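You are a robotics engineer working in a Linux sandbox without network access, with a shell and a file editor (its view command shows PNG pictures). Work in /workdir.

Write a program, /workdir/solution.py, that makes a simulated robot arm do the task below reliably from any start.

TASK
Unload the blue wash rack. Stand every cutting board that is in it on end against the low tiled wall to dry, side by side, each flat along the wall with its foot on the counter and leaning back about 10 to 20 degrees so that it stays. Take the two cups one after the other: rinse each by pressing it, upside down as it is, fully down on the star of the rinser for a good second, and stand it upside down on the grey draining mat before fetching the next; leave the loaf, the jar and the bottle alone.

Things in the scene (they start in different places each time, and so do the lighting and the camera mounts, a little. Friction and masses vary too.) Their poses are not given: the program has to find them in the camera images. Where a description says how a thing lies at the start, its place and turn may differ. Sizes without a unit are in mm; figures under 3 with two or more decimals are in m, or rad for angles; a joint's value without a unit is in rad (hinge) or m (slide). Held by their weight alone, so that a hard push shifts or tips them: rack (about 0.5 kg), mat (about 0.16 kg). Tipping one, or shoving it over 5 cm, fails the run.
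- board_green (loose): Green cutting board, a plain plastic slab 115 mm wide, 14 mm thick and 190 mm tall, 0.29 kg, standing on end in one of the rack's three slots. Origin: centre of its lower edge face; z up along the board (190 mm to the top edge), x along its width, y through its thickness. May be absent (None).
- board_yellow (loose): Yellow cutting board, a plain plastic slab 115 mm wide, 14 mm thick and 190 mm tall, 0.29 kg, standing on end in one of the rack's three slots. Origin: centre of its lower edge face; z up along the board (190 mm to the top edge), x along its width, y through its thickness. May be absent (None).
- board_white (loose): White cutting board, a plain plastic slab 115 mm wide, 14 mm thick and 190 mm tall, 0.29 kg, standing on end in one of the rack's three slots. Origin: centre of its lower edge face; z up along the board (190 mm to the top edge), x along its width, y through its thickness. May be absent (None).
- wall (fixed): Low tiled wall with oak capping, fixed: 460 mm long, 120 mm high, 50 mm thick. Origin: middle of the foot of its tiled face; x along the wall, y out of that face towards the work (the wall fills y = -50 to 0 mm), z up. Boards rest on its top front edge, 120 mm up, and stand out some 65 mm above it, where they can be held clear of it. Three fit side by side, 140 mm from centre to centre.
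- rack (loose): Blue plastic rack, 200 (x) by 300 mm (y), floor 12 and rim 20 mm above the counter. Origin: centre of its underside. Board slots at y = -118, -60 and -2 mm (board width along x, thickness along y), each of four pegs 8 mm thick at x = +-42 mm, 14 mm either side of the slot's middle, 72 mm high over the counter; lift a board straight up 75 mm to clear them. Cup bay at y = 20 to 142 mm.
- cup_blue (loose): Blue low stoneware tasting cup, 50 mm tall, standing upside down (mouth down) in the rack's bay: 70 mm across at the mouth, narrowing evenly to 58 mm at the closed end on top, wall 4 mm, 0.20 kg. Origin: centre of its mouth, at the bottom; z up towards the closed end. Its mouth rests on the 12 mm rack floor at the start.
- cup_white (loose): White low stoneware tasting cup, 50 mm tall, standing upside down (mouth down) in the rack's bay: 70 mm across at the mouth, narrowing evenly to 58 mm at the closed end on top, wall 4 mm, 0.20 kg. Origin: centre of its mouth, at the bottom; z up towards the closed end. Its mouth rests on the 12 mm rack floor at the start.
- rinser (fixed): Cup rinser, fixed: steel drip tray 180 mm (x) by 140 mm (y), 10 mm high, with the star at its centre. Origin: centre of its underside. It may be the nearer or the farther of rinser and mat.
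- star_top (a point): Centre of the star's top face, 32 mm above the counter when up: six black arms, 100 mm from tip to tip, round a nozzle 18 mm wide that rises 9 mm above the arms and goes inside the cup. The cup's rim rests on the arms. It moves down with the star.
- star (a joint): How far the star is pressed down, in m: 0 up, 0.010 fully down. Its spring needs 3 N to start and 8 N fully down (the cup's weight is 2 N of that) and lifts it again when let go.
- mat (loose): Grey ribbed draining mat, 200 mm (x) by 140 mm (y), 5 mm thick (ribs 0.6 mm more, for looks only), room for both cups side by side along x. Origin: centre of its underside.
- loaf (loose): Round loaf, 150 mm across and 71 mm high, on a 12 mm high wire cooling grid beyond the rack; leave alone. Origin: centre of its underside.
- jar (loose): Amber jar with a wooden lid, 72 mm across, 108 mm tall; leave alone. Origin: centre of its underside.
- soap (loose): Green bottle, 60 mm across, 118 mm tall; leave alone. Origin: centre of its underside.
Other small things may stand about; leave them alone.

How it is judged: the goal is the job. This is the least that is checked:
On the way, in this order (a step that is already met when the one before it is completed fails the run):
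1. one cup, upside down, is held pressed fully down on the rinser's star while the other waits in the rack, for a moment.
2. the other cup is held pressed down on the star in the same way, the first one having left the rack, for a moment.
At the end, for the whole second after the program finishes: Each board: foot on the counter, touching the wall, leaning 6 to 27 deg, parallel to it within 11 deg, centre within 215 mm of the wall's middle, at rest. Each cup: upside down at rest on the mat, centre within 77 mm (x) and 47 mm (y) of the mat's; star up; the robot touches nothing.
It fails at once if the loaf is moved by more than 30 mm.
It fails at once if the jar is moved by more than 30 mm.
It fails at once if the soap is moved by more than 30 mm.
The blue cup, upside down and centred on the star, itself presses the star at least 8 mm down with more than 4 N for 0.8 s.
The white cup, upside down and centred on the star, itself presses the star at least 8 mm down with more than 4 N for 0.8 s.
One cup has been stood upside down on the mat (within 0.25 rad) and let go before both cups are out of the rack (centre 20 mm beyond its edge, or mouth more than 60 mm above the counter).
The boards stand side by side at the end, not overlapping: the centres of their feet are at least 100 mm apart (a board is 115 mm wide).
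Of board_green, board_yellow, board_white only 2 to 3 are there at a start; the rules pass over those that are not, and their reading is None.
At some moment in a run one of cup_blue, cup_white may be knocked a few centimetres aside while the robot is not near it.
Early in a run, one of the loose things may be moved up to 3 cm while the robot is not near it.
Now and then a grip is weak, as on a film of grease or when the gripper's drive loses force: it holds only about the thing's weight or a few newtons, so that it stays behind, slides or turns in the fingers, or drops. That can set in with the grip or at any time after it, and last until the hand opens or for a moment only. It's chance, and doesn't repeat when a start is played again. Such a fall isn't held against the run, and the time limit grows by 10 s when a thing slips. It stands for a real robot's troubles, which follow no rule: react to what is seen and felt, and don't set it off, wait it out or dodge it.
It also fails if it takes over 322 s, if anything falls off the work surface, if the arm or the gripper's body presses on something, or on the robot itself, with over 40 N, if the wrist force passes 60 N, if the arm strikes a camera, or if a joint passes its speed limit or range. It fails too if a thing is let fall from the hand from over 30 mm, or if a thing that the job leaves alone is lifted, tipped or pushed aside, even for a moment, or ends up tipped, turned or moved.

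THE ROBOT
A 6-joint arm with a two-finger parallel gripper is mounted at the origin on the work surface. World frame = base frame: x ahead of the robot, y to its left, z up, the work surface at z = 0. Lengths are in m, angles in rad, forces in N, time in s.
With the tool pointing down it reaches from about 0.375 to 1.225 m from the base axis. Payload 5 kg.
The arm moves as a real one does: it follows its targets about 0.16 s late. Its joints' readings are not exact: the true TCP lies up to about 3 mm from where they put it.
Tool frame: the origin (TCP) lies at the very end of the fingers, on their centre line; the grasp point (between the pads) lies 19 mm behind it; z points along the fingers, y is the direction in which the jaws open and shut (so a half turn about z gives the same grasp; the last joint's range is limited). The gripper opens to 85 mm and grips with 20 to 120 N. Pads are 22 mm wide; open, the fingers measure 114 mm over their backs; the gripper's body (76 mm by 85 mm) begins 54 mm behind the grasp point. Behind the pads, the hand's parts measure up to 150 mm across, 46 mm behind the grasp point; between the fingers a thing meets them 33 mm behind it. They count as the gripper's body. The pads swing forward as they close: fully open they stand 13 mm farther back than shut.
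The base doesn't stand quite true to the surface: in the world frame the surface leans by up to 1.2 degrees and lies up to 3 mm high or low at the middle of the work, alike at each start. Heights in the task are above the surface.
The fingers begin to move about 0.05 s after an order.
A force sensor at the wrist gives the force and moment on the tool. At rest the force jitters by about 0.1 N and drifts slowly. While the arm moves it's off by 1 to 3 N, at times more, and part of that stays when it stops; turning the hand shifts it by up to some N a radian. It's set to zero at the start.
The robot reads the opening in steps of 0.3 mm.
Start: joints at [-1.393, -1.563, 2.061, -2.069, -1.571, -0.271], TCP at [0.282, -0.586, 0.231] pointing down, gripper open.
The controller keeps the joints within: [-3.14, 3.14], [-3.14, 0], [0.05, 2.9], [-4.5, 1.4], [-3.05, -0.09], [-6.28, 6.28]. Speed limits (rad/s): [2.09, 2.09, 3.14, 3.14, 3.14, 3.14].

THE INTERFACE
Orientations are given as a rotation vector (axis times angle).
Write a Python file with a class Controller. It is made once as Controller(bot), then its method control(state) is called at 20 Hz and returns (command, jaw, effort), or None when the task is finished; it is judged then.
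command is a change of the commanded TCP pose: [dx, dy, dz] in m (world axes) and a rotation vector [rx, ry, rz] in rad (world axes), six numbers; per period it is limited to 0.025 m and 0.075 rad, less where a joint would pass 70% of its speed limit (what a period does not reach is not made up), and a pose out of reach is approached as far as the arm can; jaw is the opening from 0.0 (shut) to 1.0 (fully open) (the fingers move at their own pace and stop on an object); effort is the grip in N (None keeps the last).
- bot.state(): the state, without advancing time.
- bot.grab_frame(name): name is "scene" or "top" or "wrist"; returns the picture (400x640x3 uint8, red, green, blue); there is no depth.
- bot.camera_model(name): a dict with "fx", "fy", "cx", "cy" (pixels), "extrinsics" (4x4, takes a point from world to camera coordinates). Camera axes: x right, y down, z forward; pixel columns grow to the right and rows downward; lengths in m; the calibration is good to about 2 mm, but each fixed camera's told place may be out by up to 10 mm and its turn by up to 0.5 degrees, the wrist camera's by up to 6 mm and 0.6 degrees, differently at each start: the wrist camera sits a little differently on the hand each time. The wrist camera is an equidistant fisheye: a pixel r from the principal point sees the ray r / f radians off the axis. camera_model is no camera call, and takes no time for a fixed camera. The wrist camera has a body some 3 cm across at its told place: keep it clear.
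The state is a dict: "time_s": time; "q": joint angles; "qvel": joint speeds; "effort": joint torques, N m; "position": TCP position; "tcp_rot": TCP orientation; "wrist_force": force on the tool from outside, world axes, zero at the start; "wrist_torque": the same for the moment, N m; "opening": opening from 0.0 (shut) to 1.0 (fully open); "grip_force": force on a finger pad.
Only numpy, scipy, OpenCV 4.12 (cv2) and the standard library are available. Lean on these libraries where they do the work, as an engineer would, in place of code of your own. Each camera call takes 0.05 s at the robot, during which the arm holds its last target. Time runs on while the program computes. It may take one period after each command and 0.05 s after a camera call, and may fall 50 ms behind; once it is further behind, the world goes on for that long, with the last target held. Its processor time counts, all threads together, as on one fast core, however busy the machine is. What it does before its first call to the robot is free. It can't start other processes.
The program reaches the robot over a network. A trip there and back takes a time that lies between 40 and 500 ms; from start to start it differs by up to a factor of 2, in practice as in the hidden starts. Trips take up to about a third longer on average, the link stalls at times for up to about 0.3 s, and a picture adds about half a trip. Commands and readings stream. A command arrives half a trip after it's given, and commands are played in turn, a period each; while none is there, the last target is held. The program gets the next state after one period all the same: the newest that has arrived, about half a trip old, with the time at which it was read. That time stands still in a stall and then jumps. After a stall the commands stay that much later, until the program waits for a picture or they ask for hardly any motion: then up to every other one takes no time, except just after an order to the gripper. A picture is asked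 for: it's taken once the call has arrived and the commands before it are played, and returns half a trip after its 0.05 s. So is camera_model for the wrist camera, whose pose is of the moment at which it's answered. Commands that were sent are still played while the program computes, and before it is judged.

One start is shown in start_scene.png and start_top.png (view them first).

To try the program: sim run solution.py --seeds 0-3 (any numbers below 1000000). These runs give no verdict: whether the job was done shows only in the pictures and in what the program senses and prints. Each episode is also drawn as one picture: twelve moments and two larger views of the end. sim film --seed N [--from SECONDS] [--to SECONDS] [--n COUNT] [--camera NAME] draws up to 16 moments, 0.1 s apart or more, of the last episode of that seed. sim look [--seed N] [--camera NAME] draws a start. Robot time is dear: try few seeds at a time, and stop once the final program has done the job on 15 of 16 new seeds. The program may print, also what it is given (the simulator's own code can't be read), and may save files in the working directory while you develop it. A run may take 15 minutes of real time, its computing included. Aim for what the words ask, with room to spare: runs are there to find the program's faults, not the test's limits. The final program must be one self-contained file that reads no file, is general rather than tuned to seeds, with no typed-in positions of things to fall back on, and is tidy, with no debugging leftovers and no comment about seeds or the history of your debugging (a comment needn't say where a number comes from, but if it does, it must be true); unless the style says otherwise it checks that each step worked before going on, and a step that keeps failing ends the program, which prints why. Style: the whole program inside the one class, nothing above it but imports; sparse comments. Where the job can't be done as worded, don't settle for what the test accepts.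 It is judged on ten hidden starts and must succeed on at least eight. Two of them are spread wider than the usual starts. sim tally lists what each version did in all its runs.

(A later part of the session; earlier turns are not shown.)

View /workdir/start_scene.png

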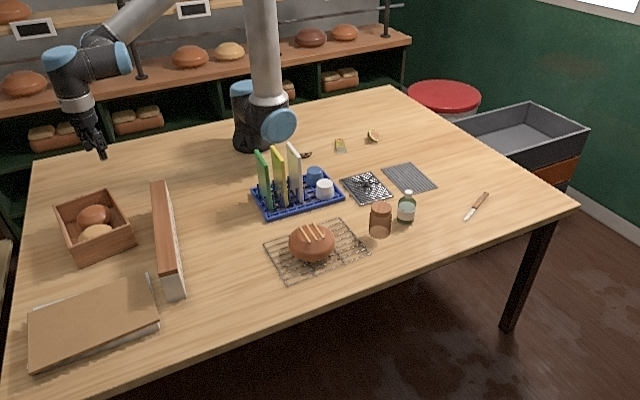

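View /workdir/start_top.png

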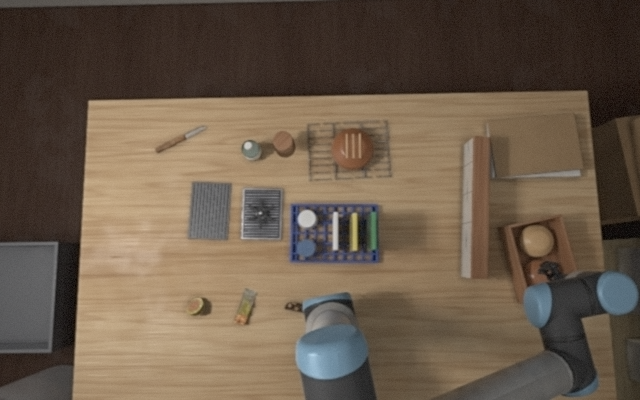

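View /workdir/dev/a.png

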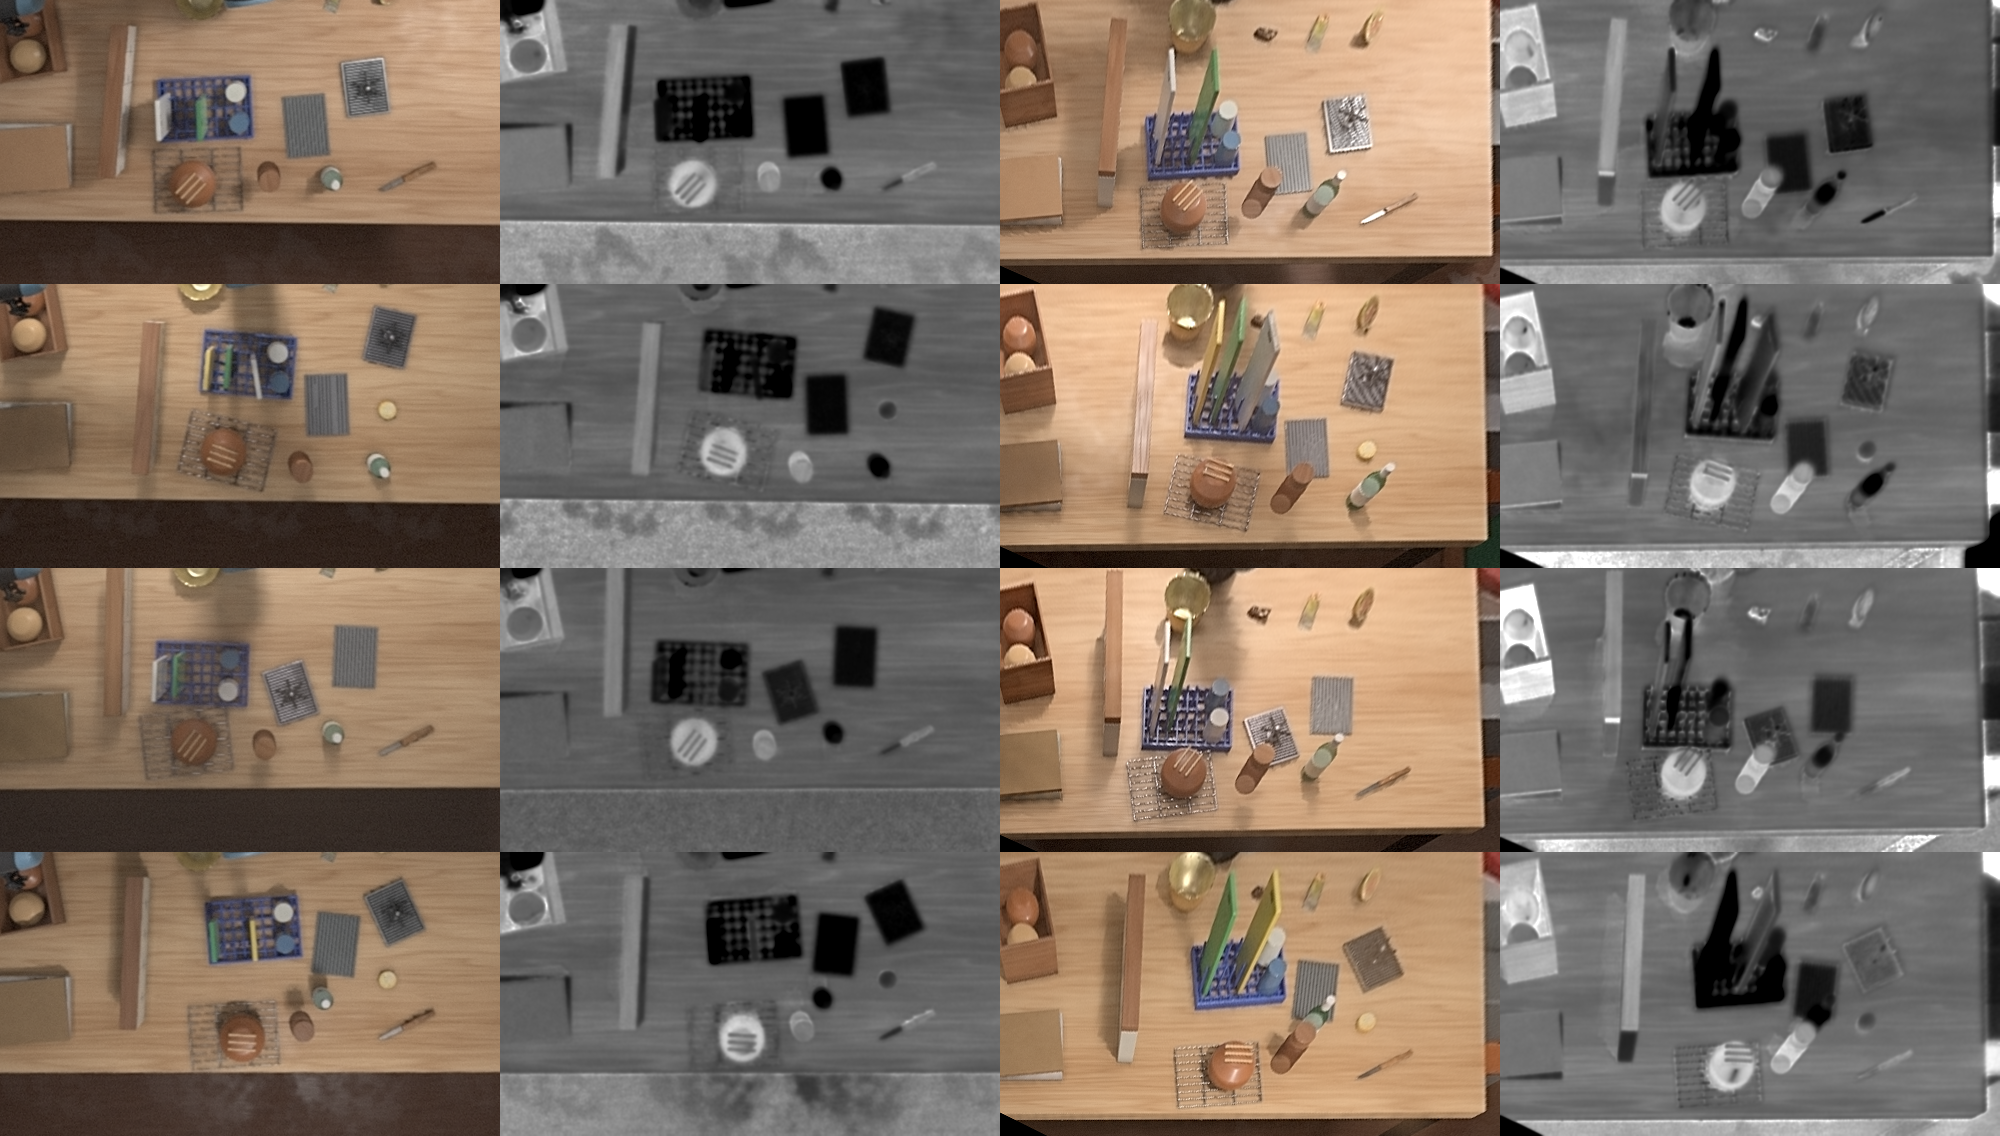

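```bash
cd /workdir; cat > dev/base.py <<'E'
import cv2
import numpy as np
from scipy.ndimage import map_coordinates
from scipy.optimize import least_squares
from scipy.spatial.transform import Rotation as Rot

class Base:
    DT = 0.05
    def __init__(self, bot):
        cv2.setNumThreads(1)
        self.bot = bot
        self.jaw, self.effort = 1.0, 40.0
        self.steps = self.job()
    def control(self, state):
        self.s = state
        try:
            command = next(self.steps)
        except StopIteration:
            return None
        return (np.zeros(6) if command is None else command), self.jaw, self.effort
    @staticmethod
    def pose(x=0., y=0., z=0., rx=0., ry=0., rz=0.):
        T = np.eye(4)
        T[:3, :3] = cv2.Rodrigues(np.array([rx, ry, rz], float))[0]
        T[:3, 3] = x, y, z
        return T
    @staticmethod
    def apply(T, p):
        return np.asarray(p) @ T[:3, :3].T + T[:3, 3]
    @staticmethod
    def gap(A, B):
        return np.r_[B[:3, 3] - A[:3, 3], Rot.from_matrix(B[:3, :3] @ A[:3, :3].T).as_rotvec()]
    def tcp(self):
        return self.pose(*self.s['position'], *self.s['tcp_rot'])
    def down(self, x, y, z, yaw=0.):
        return self.pose(x, y, z, rz=yaw) @ self.pose(rx=np.pi)
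    def wait(self, t):
        for _ in range(round(t / self.DT)):
            yield
    def move(self, goal, speed=.3, spin=.9):
        d = self.gap(self.cmd, goal)
        dist, ang = np.linalg.norm(d[:3]), np.linalg.norm(d[3:])
        t = max(1.5 * dist / speed, 1.5 * ang / spin, np.sqrt(6 * dist / 1.0), np.sqrt(6*ang/4), .1)
        u = np.linspace(0, 1, int(t / self.DT) + 2)
        for k in np.diff(u * u * (3 - 2 * u)):
            yield k * d
        self.cmd = goal
    def project(self, v, P):
        c = self.apply(v['E'], P)
        if v['fish']:
            r = np.hypot(c[..., 0], c[..., 1]) + 1e-12
            k = np.arctan2(r, c[..., 2]) / r
        else:
            k = 1 / c[..., 2]
        return c[..., :2] * k[..., None] * v['f'] + v['c']
    def ortho(self, v, T, nx, ny, res):
        gx, gy = np.meshgrid(np.arange(-nx, nx, res), np.arange(-ny, ny, res))
        P = self.apply(T, np.dstack([gx, gy, 0 * gx]))
        uv = self.project(v, P).astype(np.float32)
        return cv2.remap(v['img'], uv, None, cv2.INTER_LINEAR, borderMode=cv2.BORDER_REPLICATE), P
    def best_rect(self, score, P, size, res, ring=.02):
        n = int((np.hypot(*size) / 2 + 2*ring) / res)
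        gx, gy = np.meshgrid(*[np.arange(-n, n + 1) * res] * 2)
        best = (-9,)
        for a in np.radians(np.arange(-90, 90, 2.5)):
            d = np.maximum(abs(gx * np.cos(a) + gy * np.sin(a)) - size[0] / 2, abs(gy * np.cos(a) - gx * np.sin(a)) - size[1] / 2)
            i, o = d < 0, (d > 0) & (d < ring)
            _, s, _, (c, r) = cv2.minMaxLoc(cv2.filter2D(score, -1, (i / i.sum() - o / o.sum()).astype('f')))
            best = max(best, (s, *P[r, c, :2], a))
        return best
    def overview(self, v):
        out = {}
        res = .005
        def maps(z):
            o, P = self.ortho(v, self.pose(.65, 0, z), .5, .9, res)
            f = np.log(o.astype('f') + 5)
            rg = f[..., 0] - f[..., 1]
            return o, rg - np.median(rg), f[..., 2] - f[..., 1], P
        o, rg, bg, P = maps(.12)
        out['wall'] = self.best_rect(np.clip(rg / .08, 0, 1), P, (.46, .055), res)
        o, rg, bg, P = maps(.01)
        blue = cv2.morphologyEx(np.clip((bg - .1) / .15, 0, 1), cv2.MORPH_CLOSE, np.ones((19, 19)))
        out['rack'] = self.best_rect(blue, P, (.2, .3), res)
        grey = np.clip(-rg / .12, 0, 1)
        def inside(b, size):
            q = self.apply(np.linalg.inv(self.pose(b[1], b[2], rz=b[3])), P)
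            return (abs(q[..., :2]) < np.array(size) / 2).all(-1)
        grey[inside(out['rack'], (.22, .32))] = 0
        pair = []
        for _ in range(2):
            b = self.best_rect(grey, P, (.19, .14), res)
            grey[inside(b, (.21, .16))] = 0
            g = cv2.GaussianBlur(o[..., 1].astype('f'), (0, 0), 1.5)[inside(b, (.14, .1))]
            pair.append((g.std() / g.mean(), b))
        pair.sort()
        out['mat'], out['rinser'] = pair[0][1], pair[1][1]
        out['dbg'] = (pair[0][0], pair[1][0])
        return out
    def mk(self, img, m, fish=False):
        return dict(img=img, E=np.array(m['extrinsics']), f=np.array([m['fx'], m['fy']]), c=np.array([m['cx'], m['cy']]), fish=fish)
E
cat > dev/t1.py <<'E'
import sys,time;sys.path.insert(0,'dev')
from base import *
import pickle,glob
np.set_printoptions(precision=3,suppress=True,linewidth=200)
b=Base.__new__(Base)
for f in sorted(glob.glob('dev/p_*')):
    d=pickle.load(open(f,'rb'));t=time.time()
    o=b.overview(b.mk(*d['top']));print(*[f'{k} {np.array(v)}' for k,v in o.items()],round(time.time()-t,2))
E
python3 dev/t1.py
cat dev/base.py - > dev/survey.py <<'E'
import pickle,time
class Controller(Base):
    def job(self):
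        self.cmd=self.tcp()
        top=self.mk(self.bot.grab_frame('top'),self.bot.camera_model('top'))
        sc=self.mk(self.bot.grab_frame('scene'),self.bot.camera_model('scene'))
        M=np.linalg.inv(self.bot.camera_model('wrist')['extrinsics']@self.tcp())
        o=self.overview(top);V=[]
        yield from self.move(self.pose(z=.07)@self.cmd)
        def aim(n,z,dist,yaw,rx=0,ry=0,off=(0,0)):
            T=self.pose(o[n][1],o[n][2],z,rz=o[n][3] if n in('rack','wall') else 0)@self.pose(*off)
            return T@self.pose(rz=yaw)@self.pose(rx=rx,ry=ry)@self.down(-.04,0,dist)
        for n,g in [('wall',aim('wall',.12,.17,0,.25)),('wall',aim('wall',.12,.19,-1.3,0,0)),('wall',aim('wall',.12,.19,0,-.3)),
                    ('rack',aim('rack',.2,.08,0,.3,off=(0,-.06))),('rack',aim('rack',.2,.08,0,0,off=(0,-.06))),('rack',aim('rack',.2,.08,0,-.3,off=(0,-.06))),
                    ('cups',aim('rack',.06,.2,0,0,off=(0,.09))),
                    ('rinser',aim('rinser',0,.26,0,.3)),('rinser',aim('rinser',0,.26,1.5,0)),('rinser',aim('rinser',0,.26,0,-.3,-.2)),('rinser',aim('rinser',0,.26,-1.5,0)),('rinser',aim('rinser',0,.15,0,0)),
                    ('mat',aim('mat',0,.15,0,0))]:
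            yield from self.move(g)
            yield from self.wait(.6)
            v=self.mk(self.bot.grab_frame('wrist'),self.bot.camera_model('wrist'),True)
            yield
            v['tcp']=self.tcp();v['n']=n;V.append(v)
            print(n,self.s['time_s'],np.round(self.gap(g,self.tcp())*1e3,2),np.round(self.gap(self.tcp()@M,np.linalg.inv(v['E']))*1e3,2),np.round(self.s['wrist_force'],2))
        pickle.dump(dict(top=top,scene=sc,V=V,M=M,o=o),open('/workdir/dev/s_%d.pkl'%(abs(o['rack'][1]*1e3)*1000+abs(o['mat'][2]*1e3)),'wb'))
E
time sim run dev/survey.py --seeds 3-4
cat > dev/sh.py <<'E'
import pickle,glob,cv2,numpy as np,sys
d=pickle.load(open(sorted(glob.glob('dev/s_*'))[int(sys.argv[1])],'rb'))
ims=[v['img'][...,::-1] for v in d['V']];del ims[9]
cv2.imwrite('dev/a.png',np.vstack([np.hstack(ims[i:i+3]) for i in range(0,12,3)]))
E
python3 dev/sh.py 0
```

View /workdir/dev/a.png

```text
wall [ 0.747  0.55  -0.365 -0.087] rack [ 0.877  0.595 -0.095  0.   ] mat [0.715 0.65  0.23  0.   ] rinser [0.738 0.525 0.425 0.   ] dbg [0.01  0.156] 1.37
wall [ 0.754  0.53  -0.45  -0.044] rack [ 0.862  0.48  -0.11  -0.087] mat [0.847 0.455 0.33  0.   ] rinser [0.802 0.435 0.535 0.218] dbg [0.02  0.227] 1.07
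wall [ 0.837  0.485 -0.35   0.087] rack [ 0.831  0.52  -0.005  0.   ] mat [0.818 0.54  0.475 0.   ] rinser [0.845 0.475 0.25  0.   ] dbg [0.017 0.151] 1.03
wall [ 0.686  0.595 -0.265 -0.087] rack [ 0.807  0.5    0.045 -0.087] mat [0.773 0.63  0.3   0.   ] rinser [ 0.778  0.415  0.5   -0.218] dbg [0.048 0.127] 1.0
wall [ 0.654  0.54  -0.38   0.   ] rack [ 0.596  0.6   -0.14  -0.087] mat [0.798 0.41  0.505 0.   ] rinser [ 0.779  0.54   0.295 -0.175] dbg [0.021 0.168] 1.02
wall [ 0.792  0.435 -0.405 -0.044] rack [ 0.804  0.48  -0.065 -0.131] mat [0.767 0.51  0.205 0.   ] rinser [0.743 0.48  0.53  0.   ] dbg [0.024 0.172] 1.24
wall [ 0.741  0.46  -0.36   0.   ] rack [ 0.51   0.58  -0.105  0.   ] mat [0.837 0.525 0.39  0.   ] rinser [0.776 0.645 0.18  0.305] dbg [0.008 0.14 ] 1.05
wall [ 0.596  0.475 -0.43   0.044] rack [ 0.51   0.605 -0.105  0.   ] mat [0.793 0.43  0.15  0.   ] rinser [ 0.811  0.515  0.375 -0.349] dbg [0.1   0.131] 1.02
wall [ 0.598  0.55  -0.31  -0.044] rack [0.86  0.495 0.06  0.087] mat [0.691 0.54  0.33  0.   ] rinser [0.764 0.44  0.52  0.436] dbg [0.017 0.133] 1.01
wall [ 0.572  0.565 -0.32   0.044] rack [0.786 0.505 0.035 0.087] mat [0.777 0.495 0.285 0.   ] rinser [0.769 0.435 0.495 0.524] dbg [0.026 0.153] 1.09
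wall [ 0.776  0.465 -0.295 -0.044] rack [ 0.55   0.485 -0.015  0.087] mat [0.801 0.445 0.465 0.   ] rinser [ 0.807  0.605  0.255 -0.262] dbg [0.019 0.169] 1.06
wall [ 0.776  0.565 -0.37  -0.087] rack [ 0.765  0.58  -0.055 -0.087] mat [0.789 0.4   0.475 0.   ] rinser [0.773 0.605 0.22  0.218] dbg [0.008 0.171] 1.01
seed 3: ran (44.38 s, 1.14 s of it while the program computed)
  peaks (forces smoothed over 0.04 s; joint_speed as a share of its limit): {'wrist_N': 1.11, 'joint_speed': 0.35}
  printed:
    wall 5.9917 [-0.01  0.01  0.    0.   -0.01 -0.01] [-0.    0.    0.    0.    0.01  0.01] [-0.91  0.19 -0.07]
    wall 9.5167 [-0.    0.01 -0.    0.02  0.03 -0.  ] [-0.   -0.01  0.01 -0.02 -0.03  0.  ] [-0.06 -0.06 -0.28]
    wall 13.1 [-0.01  0.02 -0.02 -0.    0.03  0.02] [ 0.   -0.01  0.02  0.   -0.03 -0.02] [-0.81  0.01 -0.33]
    rack 15.575 [-0.01 -0.01  0.01 -0.04 -0.01 -0.  ] [ 0.    0.02 -0.01  0.04  0.01  0.  ] [-0.86  0.05 -0.05]
    rack 17.575 [-0.01 -0.02  0.   -0.04  0.   -0.01] [-0.    0.02 -0.    0.04 -0.01  0.02] [-0.88  0.09 -0.2 ]
    rack 19.6083 [-0.01 -0.02  0.02 -0.05  0.01 -0.01] [ 0.    0.03 -0.02  0.05 -0.01  0.01] [-0.81  0.12 -0.28]
    cups 21.8833 [-0.02 -0.01 -0.02 -0.02  0.03 -0.02] [ 0.01  0.01  0.02  0.02 -0.03  0.02] [-0.61  0.13 -0.03]
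    rinser 24.6417 [-0.01 -0.01 -0.   -0.03  0.03 -0.03] [-0.    0.02  0.01  0.03 -0.03  0.03] [-0.82  0.08  0.2 ]
    rinser 28.475 [-0.01 -0.   -0.02  0.   -0.   -0.  ] [-0.01  0.01  0.02  0.    0.    0.  ] [-1.17 -0.89 -0.15]
    rinser 32.425 [-0.02 -0.02 -0.01 -0.05  0.01 -0.04] [ 0.    0.03  0.01  0.04 -0.01  0.04] [-0.64  0.04 -0.36]
    rinser 36.35 [-0.01  0.    0.03 -0.   -0.02 -0.02] [ 0.02 -0.01 -0.03  0.    0.02  0.02] [ 0.17 -0.19  0.11]
    rinser 40.1833 [-0.01  0.01 -0.   -0.02  0.01  0.02] [ 0.   -0.    0.01  0.01 -0.01 -0.02] [-0.79  0.16  0.06]
    mat 42.825 [-0.   -0.01 -0.   -0.04 -0.01 -0.  ] [-0.01  0.01  0.    0.04  0.01  0.01] [-0.71 -0.   -0.02]
seed 4: ran (43.42 s, 1.02 s of it while the program computed)
  peaks (forces smoothed over 0.04 s; joint_speed as a share of its limit): {'wrist_N': 2.33, 'joint_speed': 0.35}
  printed:
    wall 5.7 [-0.01 -0.02  0.01 -0.01 -0.03 -0.05] [ 0.    0.02 -0.01  0.01  0.03  0.05] [ 1.68 -0.93 -0.47]
    wall 9.175 [-0.   -0.01  0.   -0.03  0.02  0.  ] [ 0.    0.01 -0.    0.03 -0.02 -0.  ] [-0.1   0.51  0.01]
    wall 12.6417 [ 0.   -0.01  0.03 -0.02 -0.04  0.01] [-0.01 -0.   -0.03  0.02  0.04 -0.01] [ 1.73 -0.4   0.52]
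    rack 15.0167 [-0.   -0.    0.03 -0.02 -0.06 -0.02] [-0.    0.   -0.03  0.02  0.06  0.02] [ 1.61 -1.06 -0.59]
    rack 16.9083 [-0.   -0.01  0.    0.   -0.01 -0.01] [-0.01  0.01 -0.01 -0.    0.01  0.01] [ 1.47 -0.95  0.02]
    rack 18.8667 [-0.01 -0.02  0.01 -0.02 -0.02 -0.02] [-0.    0.02 -0.01  0.02  0.02  0.02] [ 1.76 -0.63  0.66]
    cups 21.075 [-0.   -0.01  0.   -0.02 -0.03 -0.01] [-0.    0.01 -0.    0.02  0.03  0.01] [ 1.76 -0.75 -0.07]
    rinser 23.8417 [-0.   -0.01  0.02  0.   -0.03 -0.02] [-0.01  0.01 -0.02 -0.    0.03  0.02] [ 1.71 -0.99 -0.46]
    rinser 27.625 [-0.01 -0.01 -0.01  0.01  0.01  0.02] [ 0.   -0.    0.01 -0.01 -0.01 -0.02] [3.34 1.35 0.01]
    rinser 31.5 [ 0.   -0.01 -0.   -0.05 -0.03 -0.01] [-0.01 -0.    0.    0.05  0.03  0.01] [ 1.61 -0.32  0.52]
    rinser 35.3667 [-0.01 -0.02  0.01 -0.03  0.02 -0.02] [ 0.01  0.01 -0.02  0.03 -0.02  0.02] [-0.5   0.59 -0.11]
    rinser 39.1417 [-0.01 -0.01  0.01 -0.02 -0.01 -0.01] [ 0.    0.01 -0.01  0.02  0.01  0.01] [ 1.91 -0.8   0.04]
    mat 41.9 [-0.02  0.    0.02 -0.03 -0.03  0.  ] [ 0.01 -0.01 -0.02  0.03  0.02 -0.  ] [ 1.83 -0.84 -0.19]
seed 3 drawn, picture: /workdir/pics/film_14_3.png
seed 4 drawn, picture: /workdir/pics/film_14_4.png
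2 run

real	0m54.735s
user	0m0.026s
sys	0m0.004s
```

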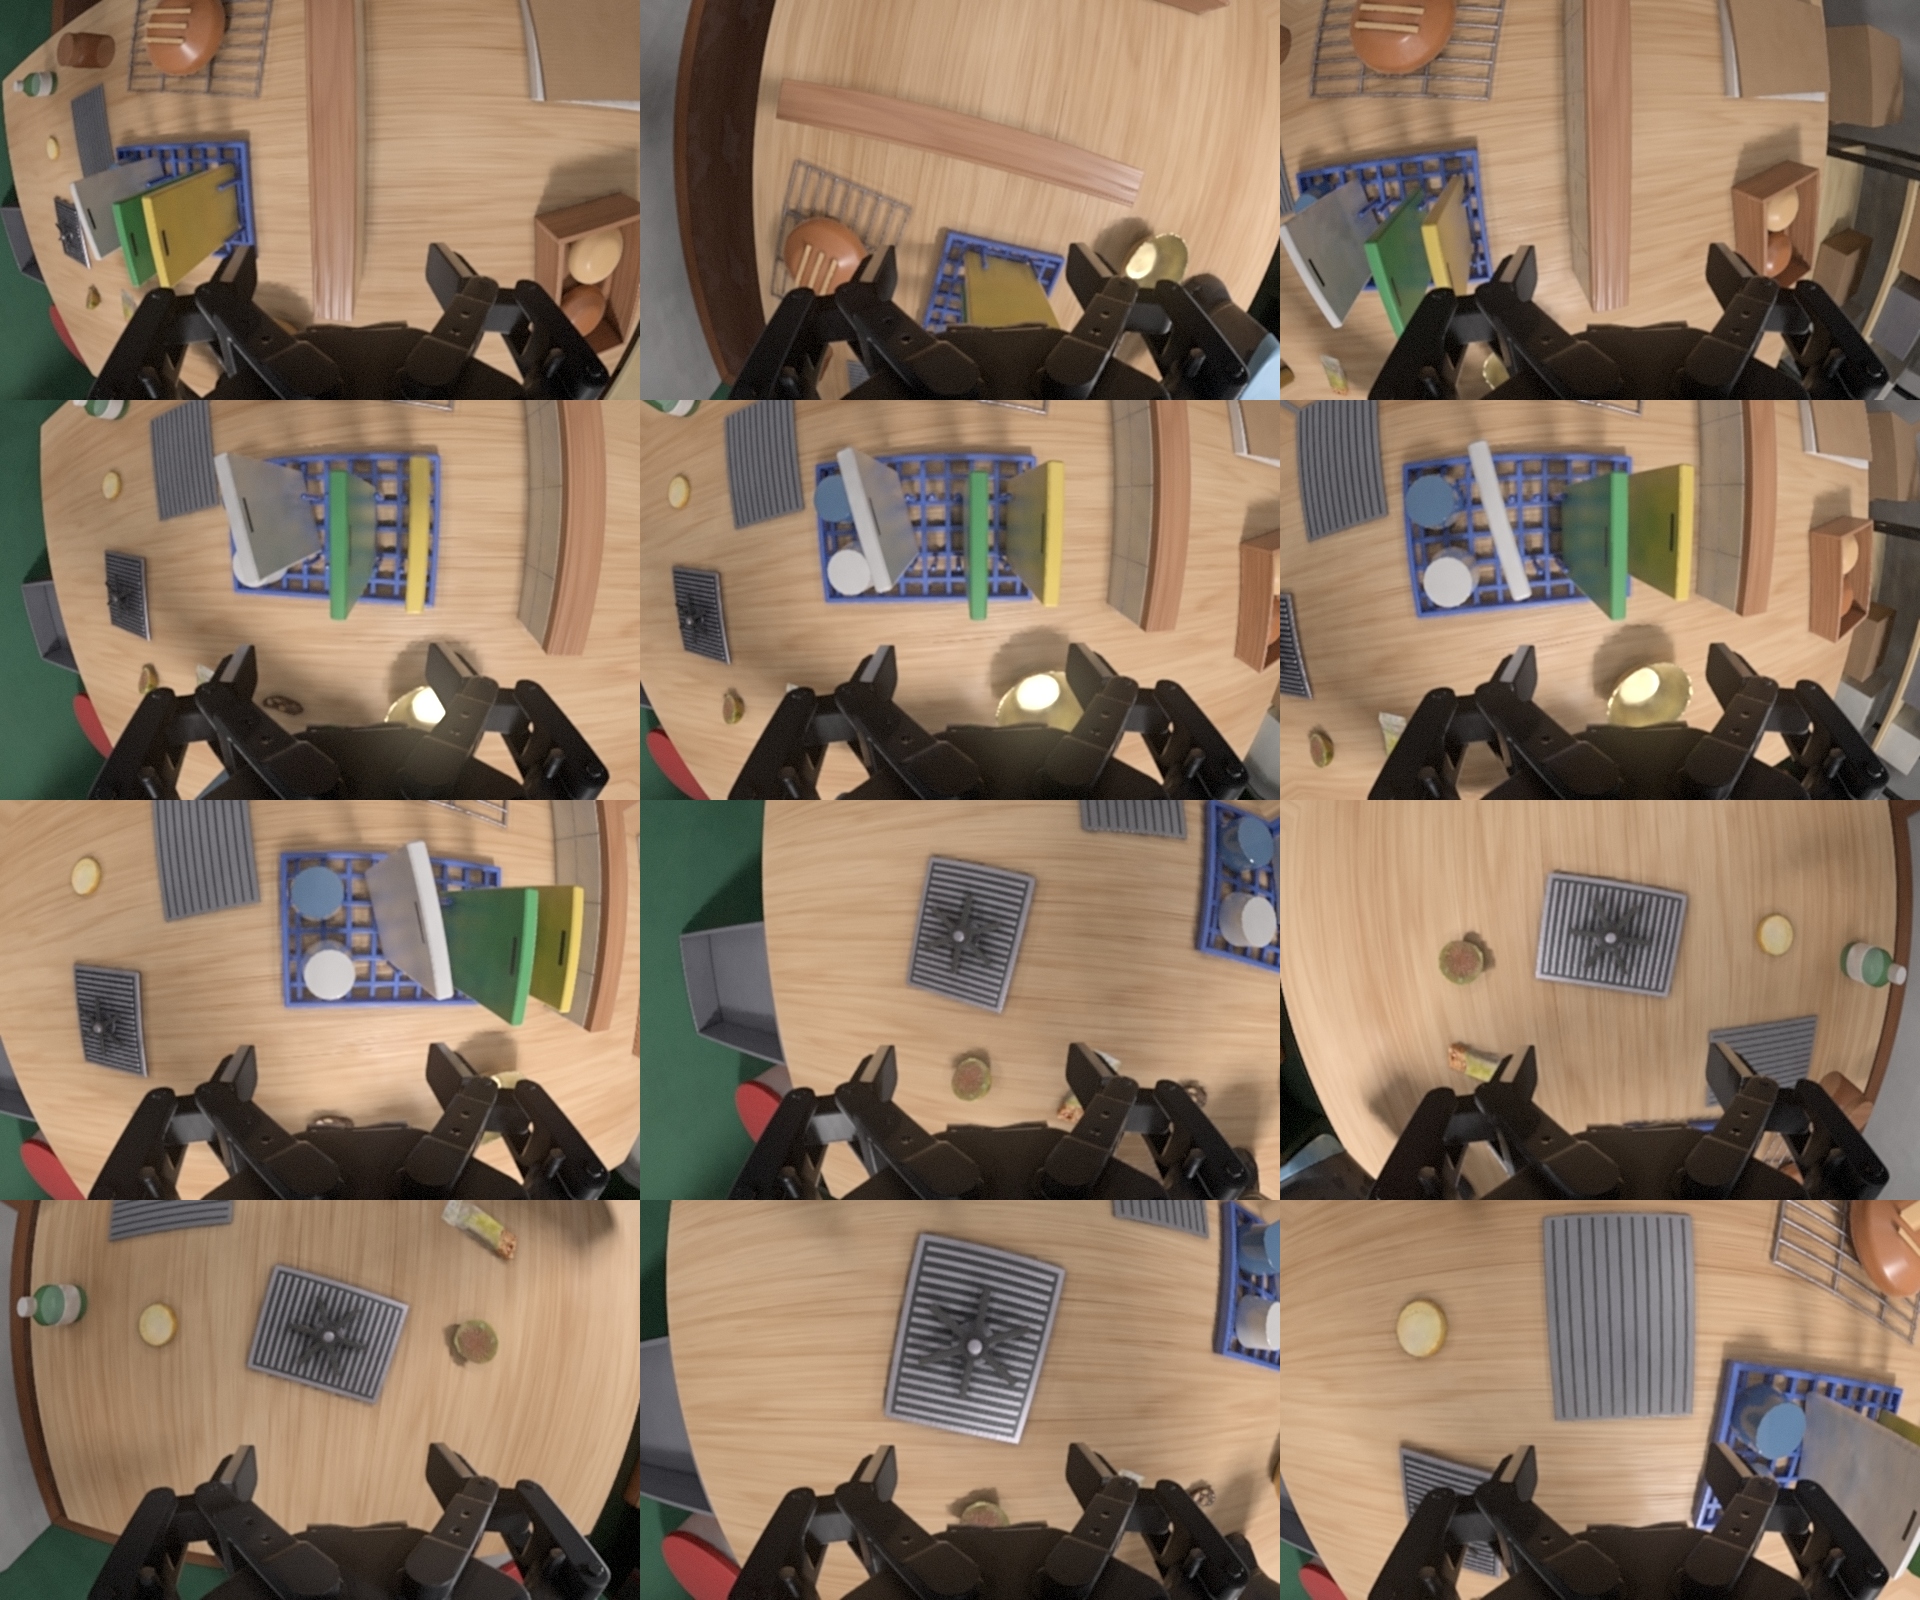

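```bash
cd /workdir; cat > dev/vis.py <<'E'
from base import *
class Vis(Base):
    def chroma(self, img):
        f = np.log(cv2.GaussianBlur(img.astype('f'), (0, 0), .7) + 5)
        return f[..., 0] - f[..., 1], f[..., 2] - f[..., 1]
    def box_edges(self, size, eye, top=False):
        half = np.array(size) / 2
        centre = np.array([0, 0, -half[2]])
        eye = eye - centre
        P, D = [], []
        for k, i, j in ((0, 1, 2), (1, 0, 2), (2, 0, 1)):
            for a in (-1, 1):
                for b in (-1, 1):
                    rim = top and j == 2 and b == 1
                    if rim or (a * eye[i] > half[i]) != (b * eye[j] > half[j]) and not (top and j == 2):
                        p = np.zeros((int(size[k] / (.004 if rim else .008)), 3))
                        p[:, i], p[:, j] = a * half[i], b * half[j]
                        p[:, k] = np.linspace(-1, 1, len(p)) * (half[k] - .004)
                        P.append(p + centre)
                        D.append(0 * p + np.eye(3)[k])
        return np.vstack(P), np.vstack(D)
    def cup_edges(self, eye):
        a = np.linspace(0, 2 * np.pi, 48, endpoint=False)
        out, along = np.c_[np.cos(a), np.sin(a), 0 * a], np.c_[-np.sin(a), np.cos(a), 0 * a]
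        mouth = out * .035 - [0, 0, .05]
        seen = ((eye - mouth) * (out + [0, 0, .12])).sum(1) > 0
        return np.vstack([out * .029, mouth[seen]]), np.vstack([along, along[seen]])
    def find_edges(self, v, T, shape, field, reach):
        P, D = shape(np.linalg.inv(v['E'] @ T)[:3, 3])
        uv = self.project(v, self.apply(T, P))
        t = self.project(v, self.apply(T, P + 1e-3 * D)) - uv
        t /= np.linalg.norm(t, axis=1, keepdims=True)
        n = t[:, ::-1] * [1, -1]
        s = np.arange(-reach - 1, reach + 1.1, .25)
        q = uv[:, None, None] + s[:, None, None] * n[:, None, None] + np.arange(-2, 3)[:, None] * t[:, None, None]
        prof = cv2.remap(field, q.reshape(len(P), -1, 2).astype('f'), None, cv2.INTER_CUBIC).reshape(*q.shape[:3], -1).mean(2)
        g = np.linalg.norm(prof[:, 8:] - prof[:, :-8], axis=2)
        s = s[4:-4]
        peak = np.pad((g[:, 1:-1] >= g[:, 2:]) & (g[:, 1:-1] >= g[:, :-2]), ((0, 0), (1, 1)))
        g = g * peak
        k = (np.sqrt(g) * np.exp(-.5 * (s / reach) ** 2)).argmax(1)
        seen = (uv > 6).all(1) & (uv < [634, 238]).all(1)
        ok = seen & (g[np.arange(len(k)), k] > .025)
        return P[ok], (uv + s[k, None] * n)[ok], n[ok], seen.sum()
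    def fit(self, scene, sigma, reaches):
        sigma = np.array(sigma)
        x = np.zeros(len(sigma))
        for reach in reaches:
            found = [self.find_edges(*part, reach) for part in scene(x * sigma)]
            def misses(x):
                return np.concatenate([((self.project(v, self.apply(T, P)) - uv) * n).sum(1)
                                       for (v, T, *_), (P, uv, n, _) in zip(scene(x * sigma), found)])
            def cost(x):
                r, c = misses(x), reach / 4
                return np.r_[np.sign(r) * c * np.sqrt(np.log1p((r / c) ** 2)), x]
            x = least_squares(cost, x, max_nfev=12).x
        self.dbg=(scene(x*sigma),found)
        return x * sigma, (abs(misses(x)) < 1).sum() / max(sum(f[3] for f in found), 40)
E
cat > dev/t2.py <<'E'
import sys,time;sys.path.insert(0,'dev')
from vis import *
import pickle,glob
from functools import partial
np.set_printoptions(precision=1,suppress=True,linewidth=200)
b=Vis.__new__(Vis)
def draw(b,k=2):
    out=[]
    for (v,T,*_),(P,uv,n,_) in zip(*b.dbg):
        im=cv2.resize(v['img'][:260,:,::-1],None,fx=k,fy=k,interpolation=cv2.INTER_CUBIC)
        for pts,c in((uv,(0,255,0)),(b.project(v,b.apply(T,P)),(0,0,255))):
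            for p in pts: cv2.circle(im,tuple(np.round((p+.5)*k-.5).astype(int)),1,c,-1)
        out.append(im[:,200:1100])
    return out
for f in sorted(glob.glob('dev/s_*')):
  d=pickle.load(open(f,'rb'));o=d['o'];V=d['V']
  for v in V: v['rg']=b.chroma(v['img'])[0]
  for sub in ([1,2,7,8,10],[0,1,8,9,10],[0,1,2,7,8,9,10,11]):
    def scene(x):
        M=d['M']@b.pose(*x[:6]); S=b.pose(.55,0,*x[6:9])@b.pose(-.55)
        W=S@b.pose(o['wall'][1]+x[9],o['wall'][2]+x[10],.12,rz=o['wall'][3]+x[11])
        R=S@b.pose(o['rinser'][1]+x[12],o['rinser'][2]+x[13],.01,rz=o['rinser'][3]+x[14])
        return [(dict(V[i],E=np.linalg.inv(V[i]['tcp']@M)),*((W,partial(b.box_edges,(.46,.05,.012))) if i<3 else (R,partial(b.box_edges,(.18,.14,.01)))),V[i]['rg']) for i in sub]
    t=time.time();x,q=b.fit(scene,[.004]*3+[.006]*3+[.003,.015,.015]+[.02,.02,.1]*2,(14,8,4,2.5))
    print(x*1e3,q,time.time()-t)
  for (v,T,*_),(P,uv,n,_) in zip(*b.dbg):
    p=b.project(v,b.apply(T,P));c=b.project(v,b.apply(T,P*[.9,.5,1]));r=((uv-p)*n).sum(1)*np.sign(((p-c)*n).sum(1));print(v['n'],np.round([np.median(r),np.std(r)],2).tolist(),end='; ')
  print()
ims=draw(b);cv2.imwrite('dev/a.png',np.vstack([np.hstack(ims[i:i+2]) for i in (0,2,4)]))
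E
python3 dev/t2.py
```

View /workdir/dev/a.png

```text
[  3.    2.6  -4.4   0.8  -4.4  -2.    1.3   2.4 -10.6   7.   -0.8  19.3   1.8  -0.2  -4.9] 0.9419953596287703 0.137953519821167
[-0.4  1.4 -6.3 -2.8  2.5  0.8  4.6 -0.5 -8.   5.4 -1.4 19.1  1.8 -0.4 -6.7] 0.892271662763466 0.14816665649414062
[  0.2   4.   -4.6   4.3   0.9   1.    1.3   5.5 -12.1   7.8   0.1  17.8   1.8  -0.4  -7.1] 0.9007751937984496 0.19974851608276367
wall [0.25, 0.27]; wall [0.24, 0.48]; wall [0.19, 0.21]; rinser [-0.3, 0.44]; rinser [-0.03, 0.25]; rinser [0.1, 0.84]; rinser [-0.24, 0.25]; rinser [0.01, 0.29]; 
[  1.8   0.8  -1.8   0.1  -1.4   0.2   2.7   3.3 -19.1  -1.   14.7   6.3  -2.7   8.4  -4.7] 0.9347319347319347 0.20340371131896973
[ -2.4  -1.1   0.5  -1.8   7.5   2.3  -0.7   2.7  -8.4  -1.    8.7 -24.2  -2.9   8.1  -5.9] 0.6261682242990654 0.2115645408630371
[ -2.5   1.6  -2.6   1.9   8.1   2.9  -2.4  21.2  -9.9 -10.9  14.1 -18.4  -2.7   8.3  -5.3] 0.6542635658914728 0.2907688617706299
wall [-1.14, 1.07]; wall [-0.35, 1.23]; wall [0.62, 1.15]; rinser [-0.29, 0.57]; rinser [-0.04, 0.32]; rinser [-0.51, 0.83]; rinser [0.07, 0.34]; rinser [0.23, 0.46];
```

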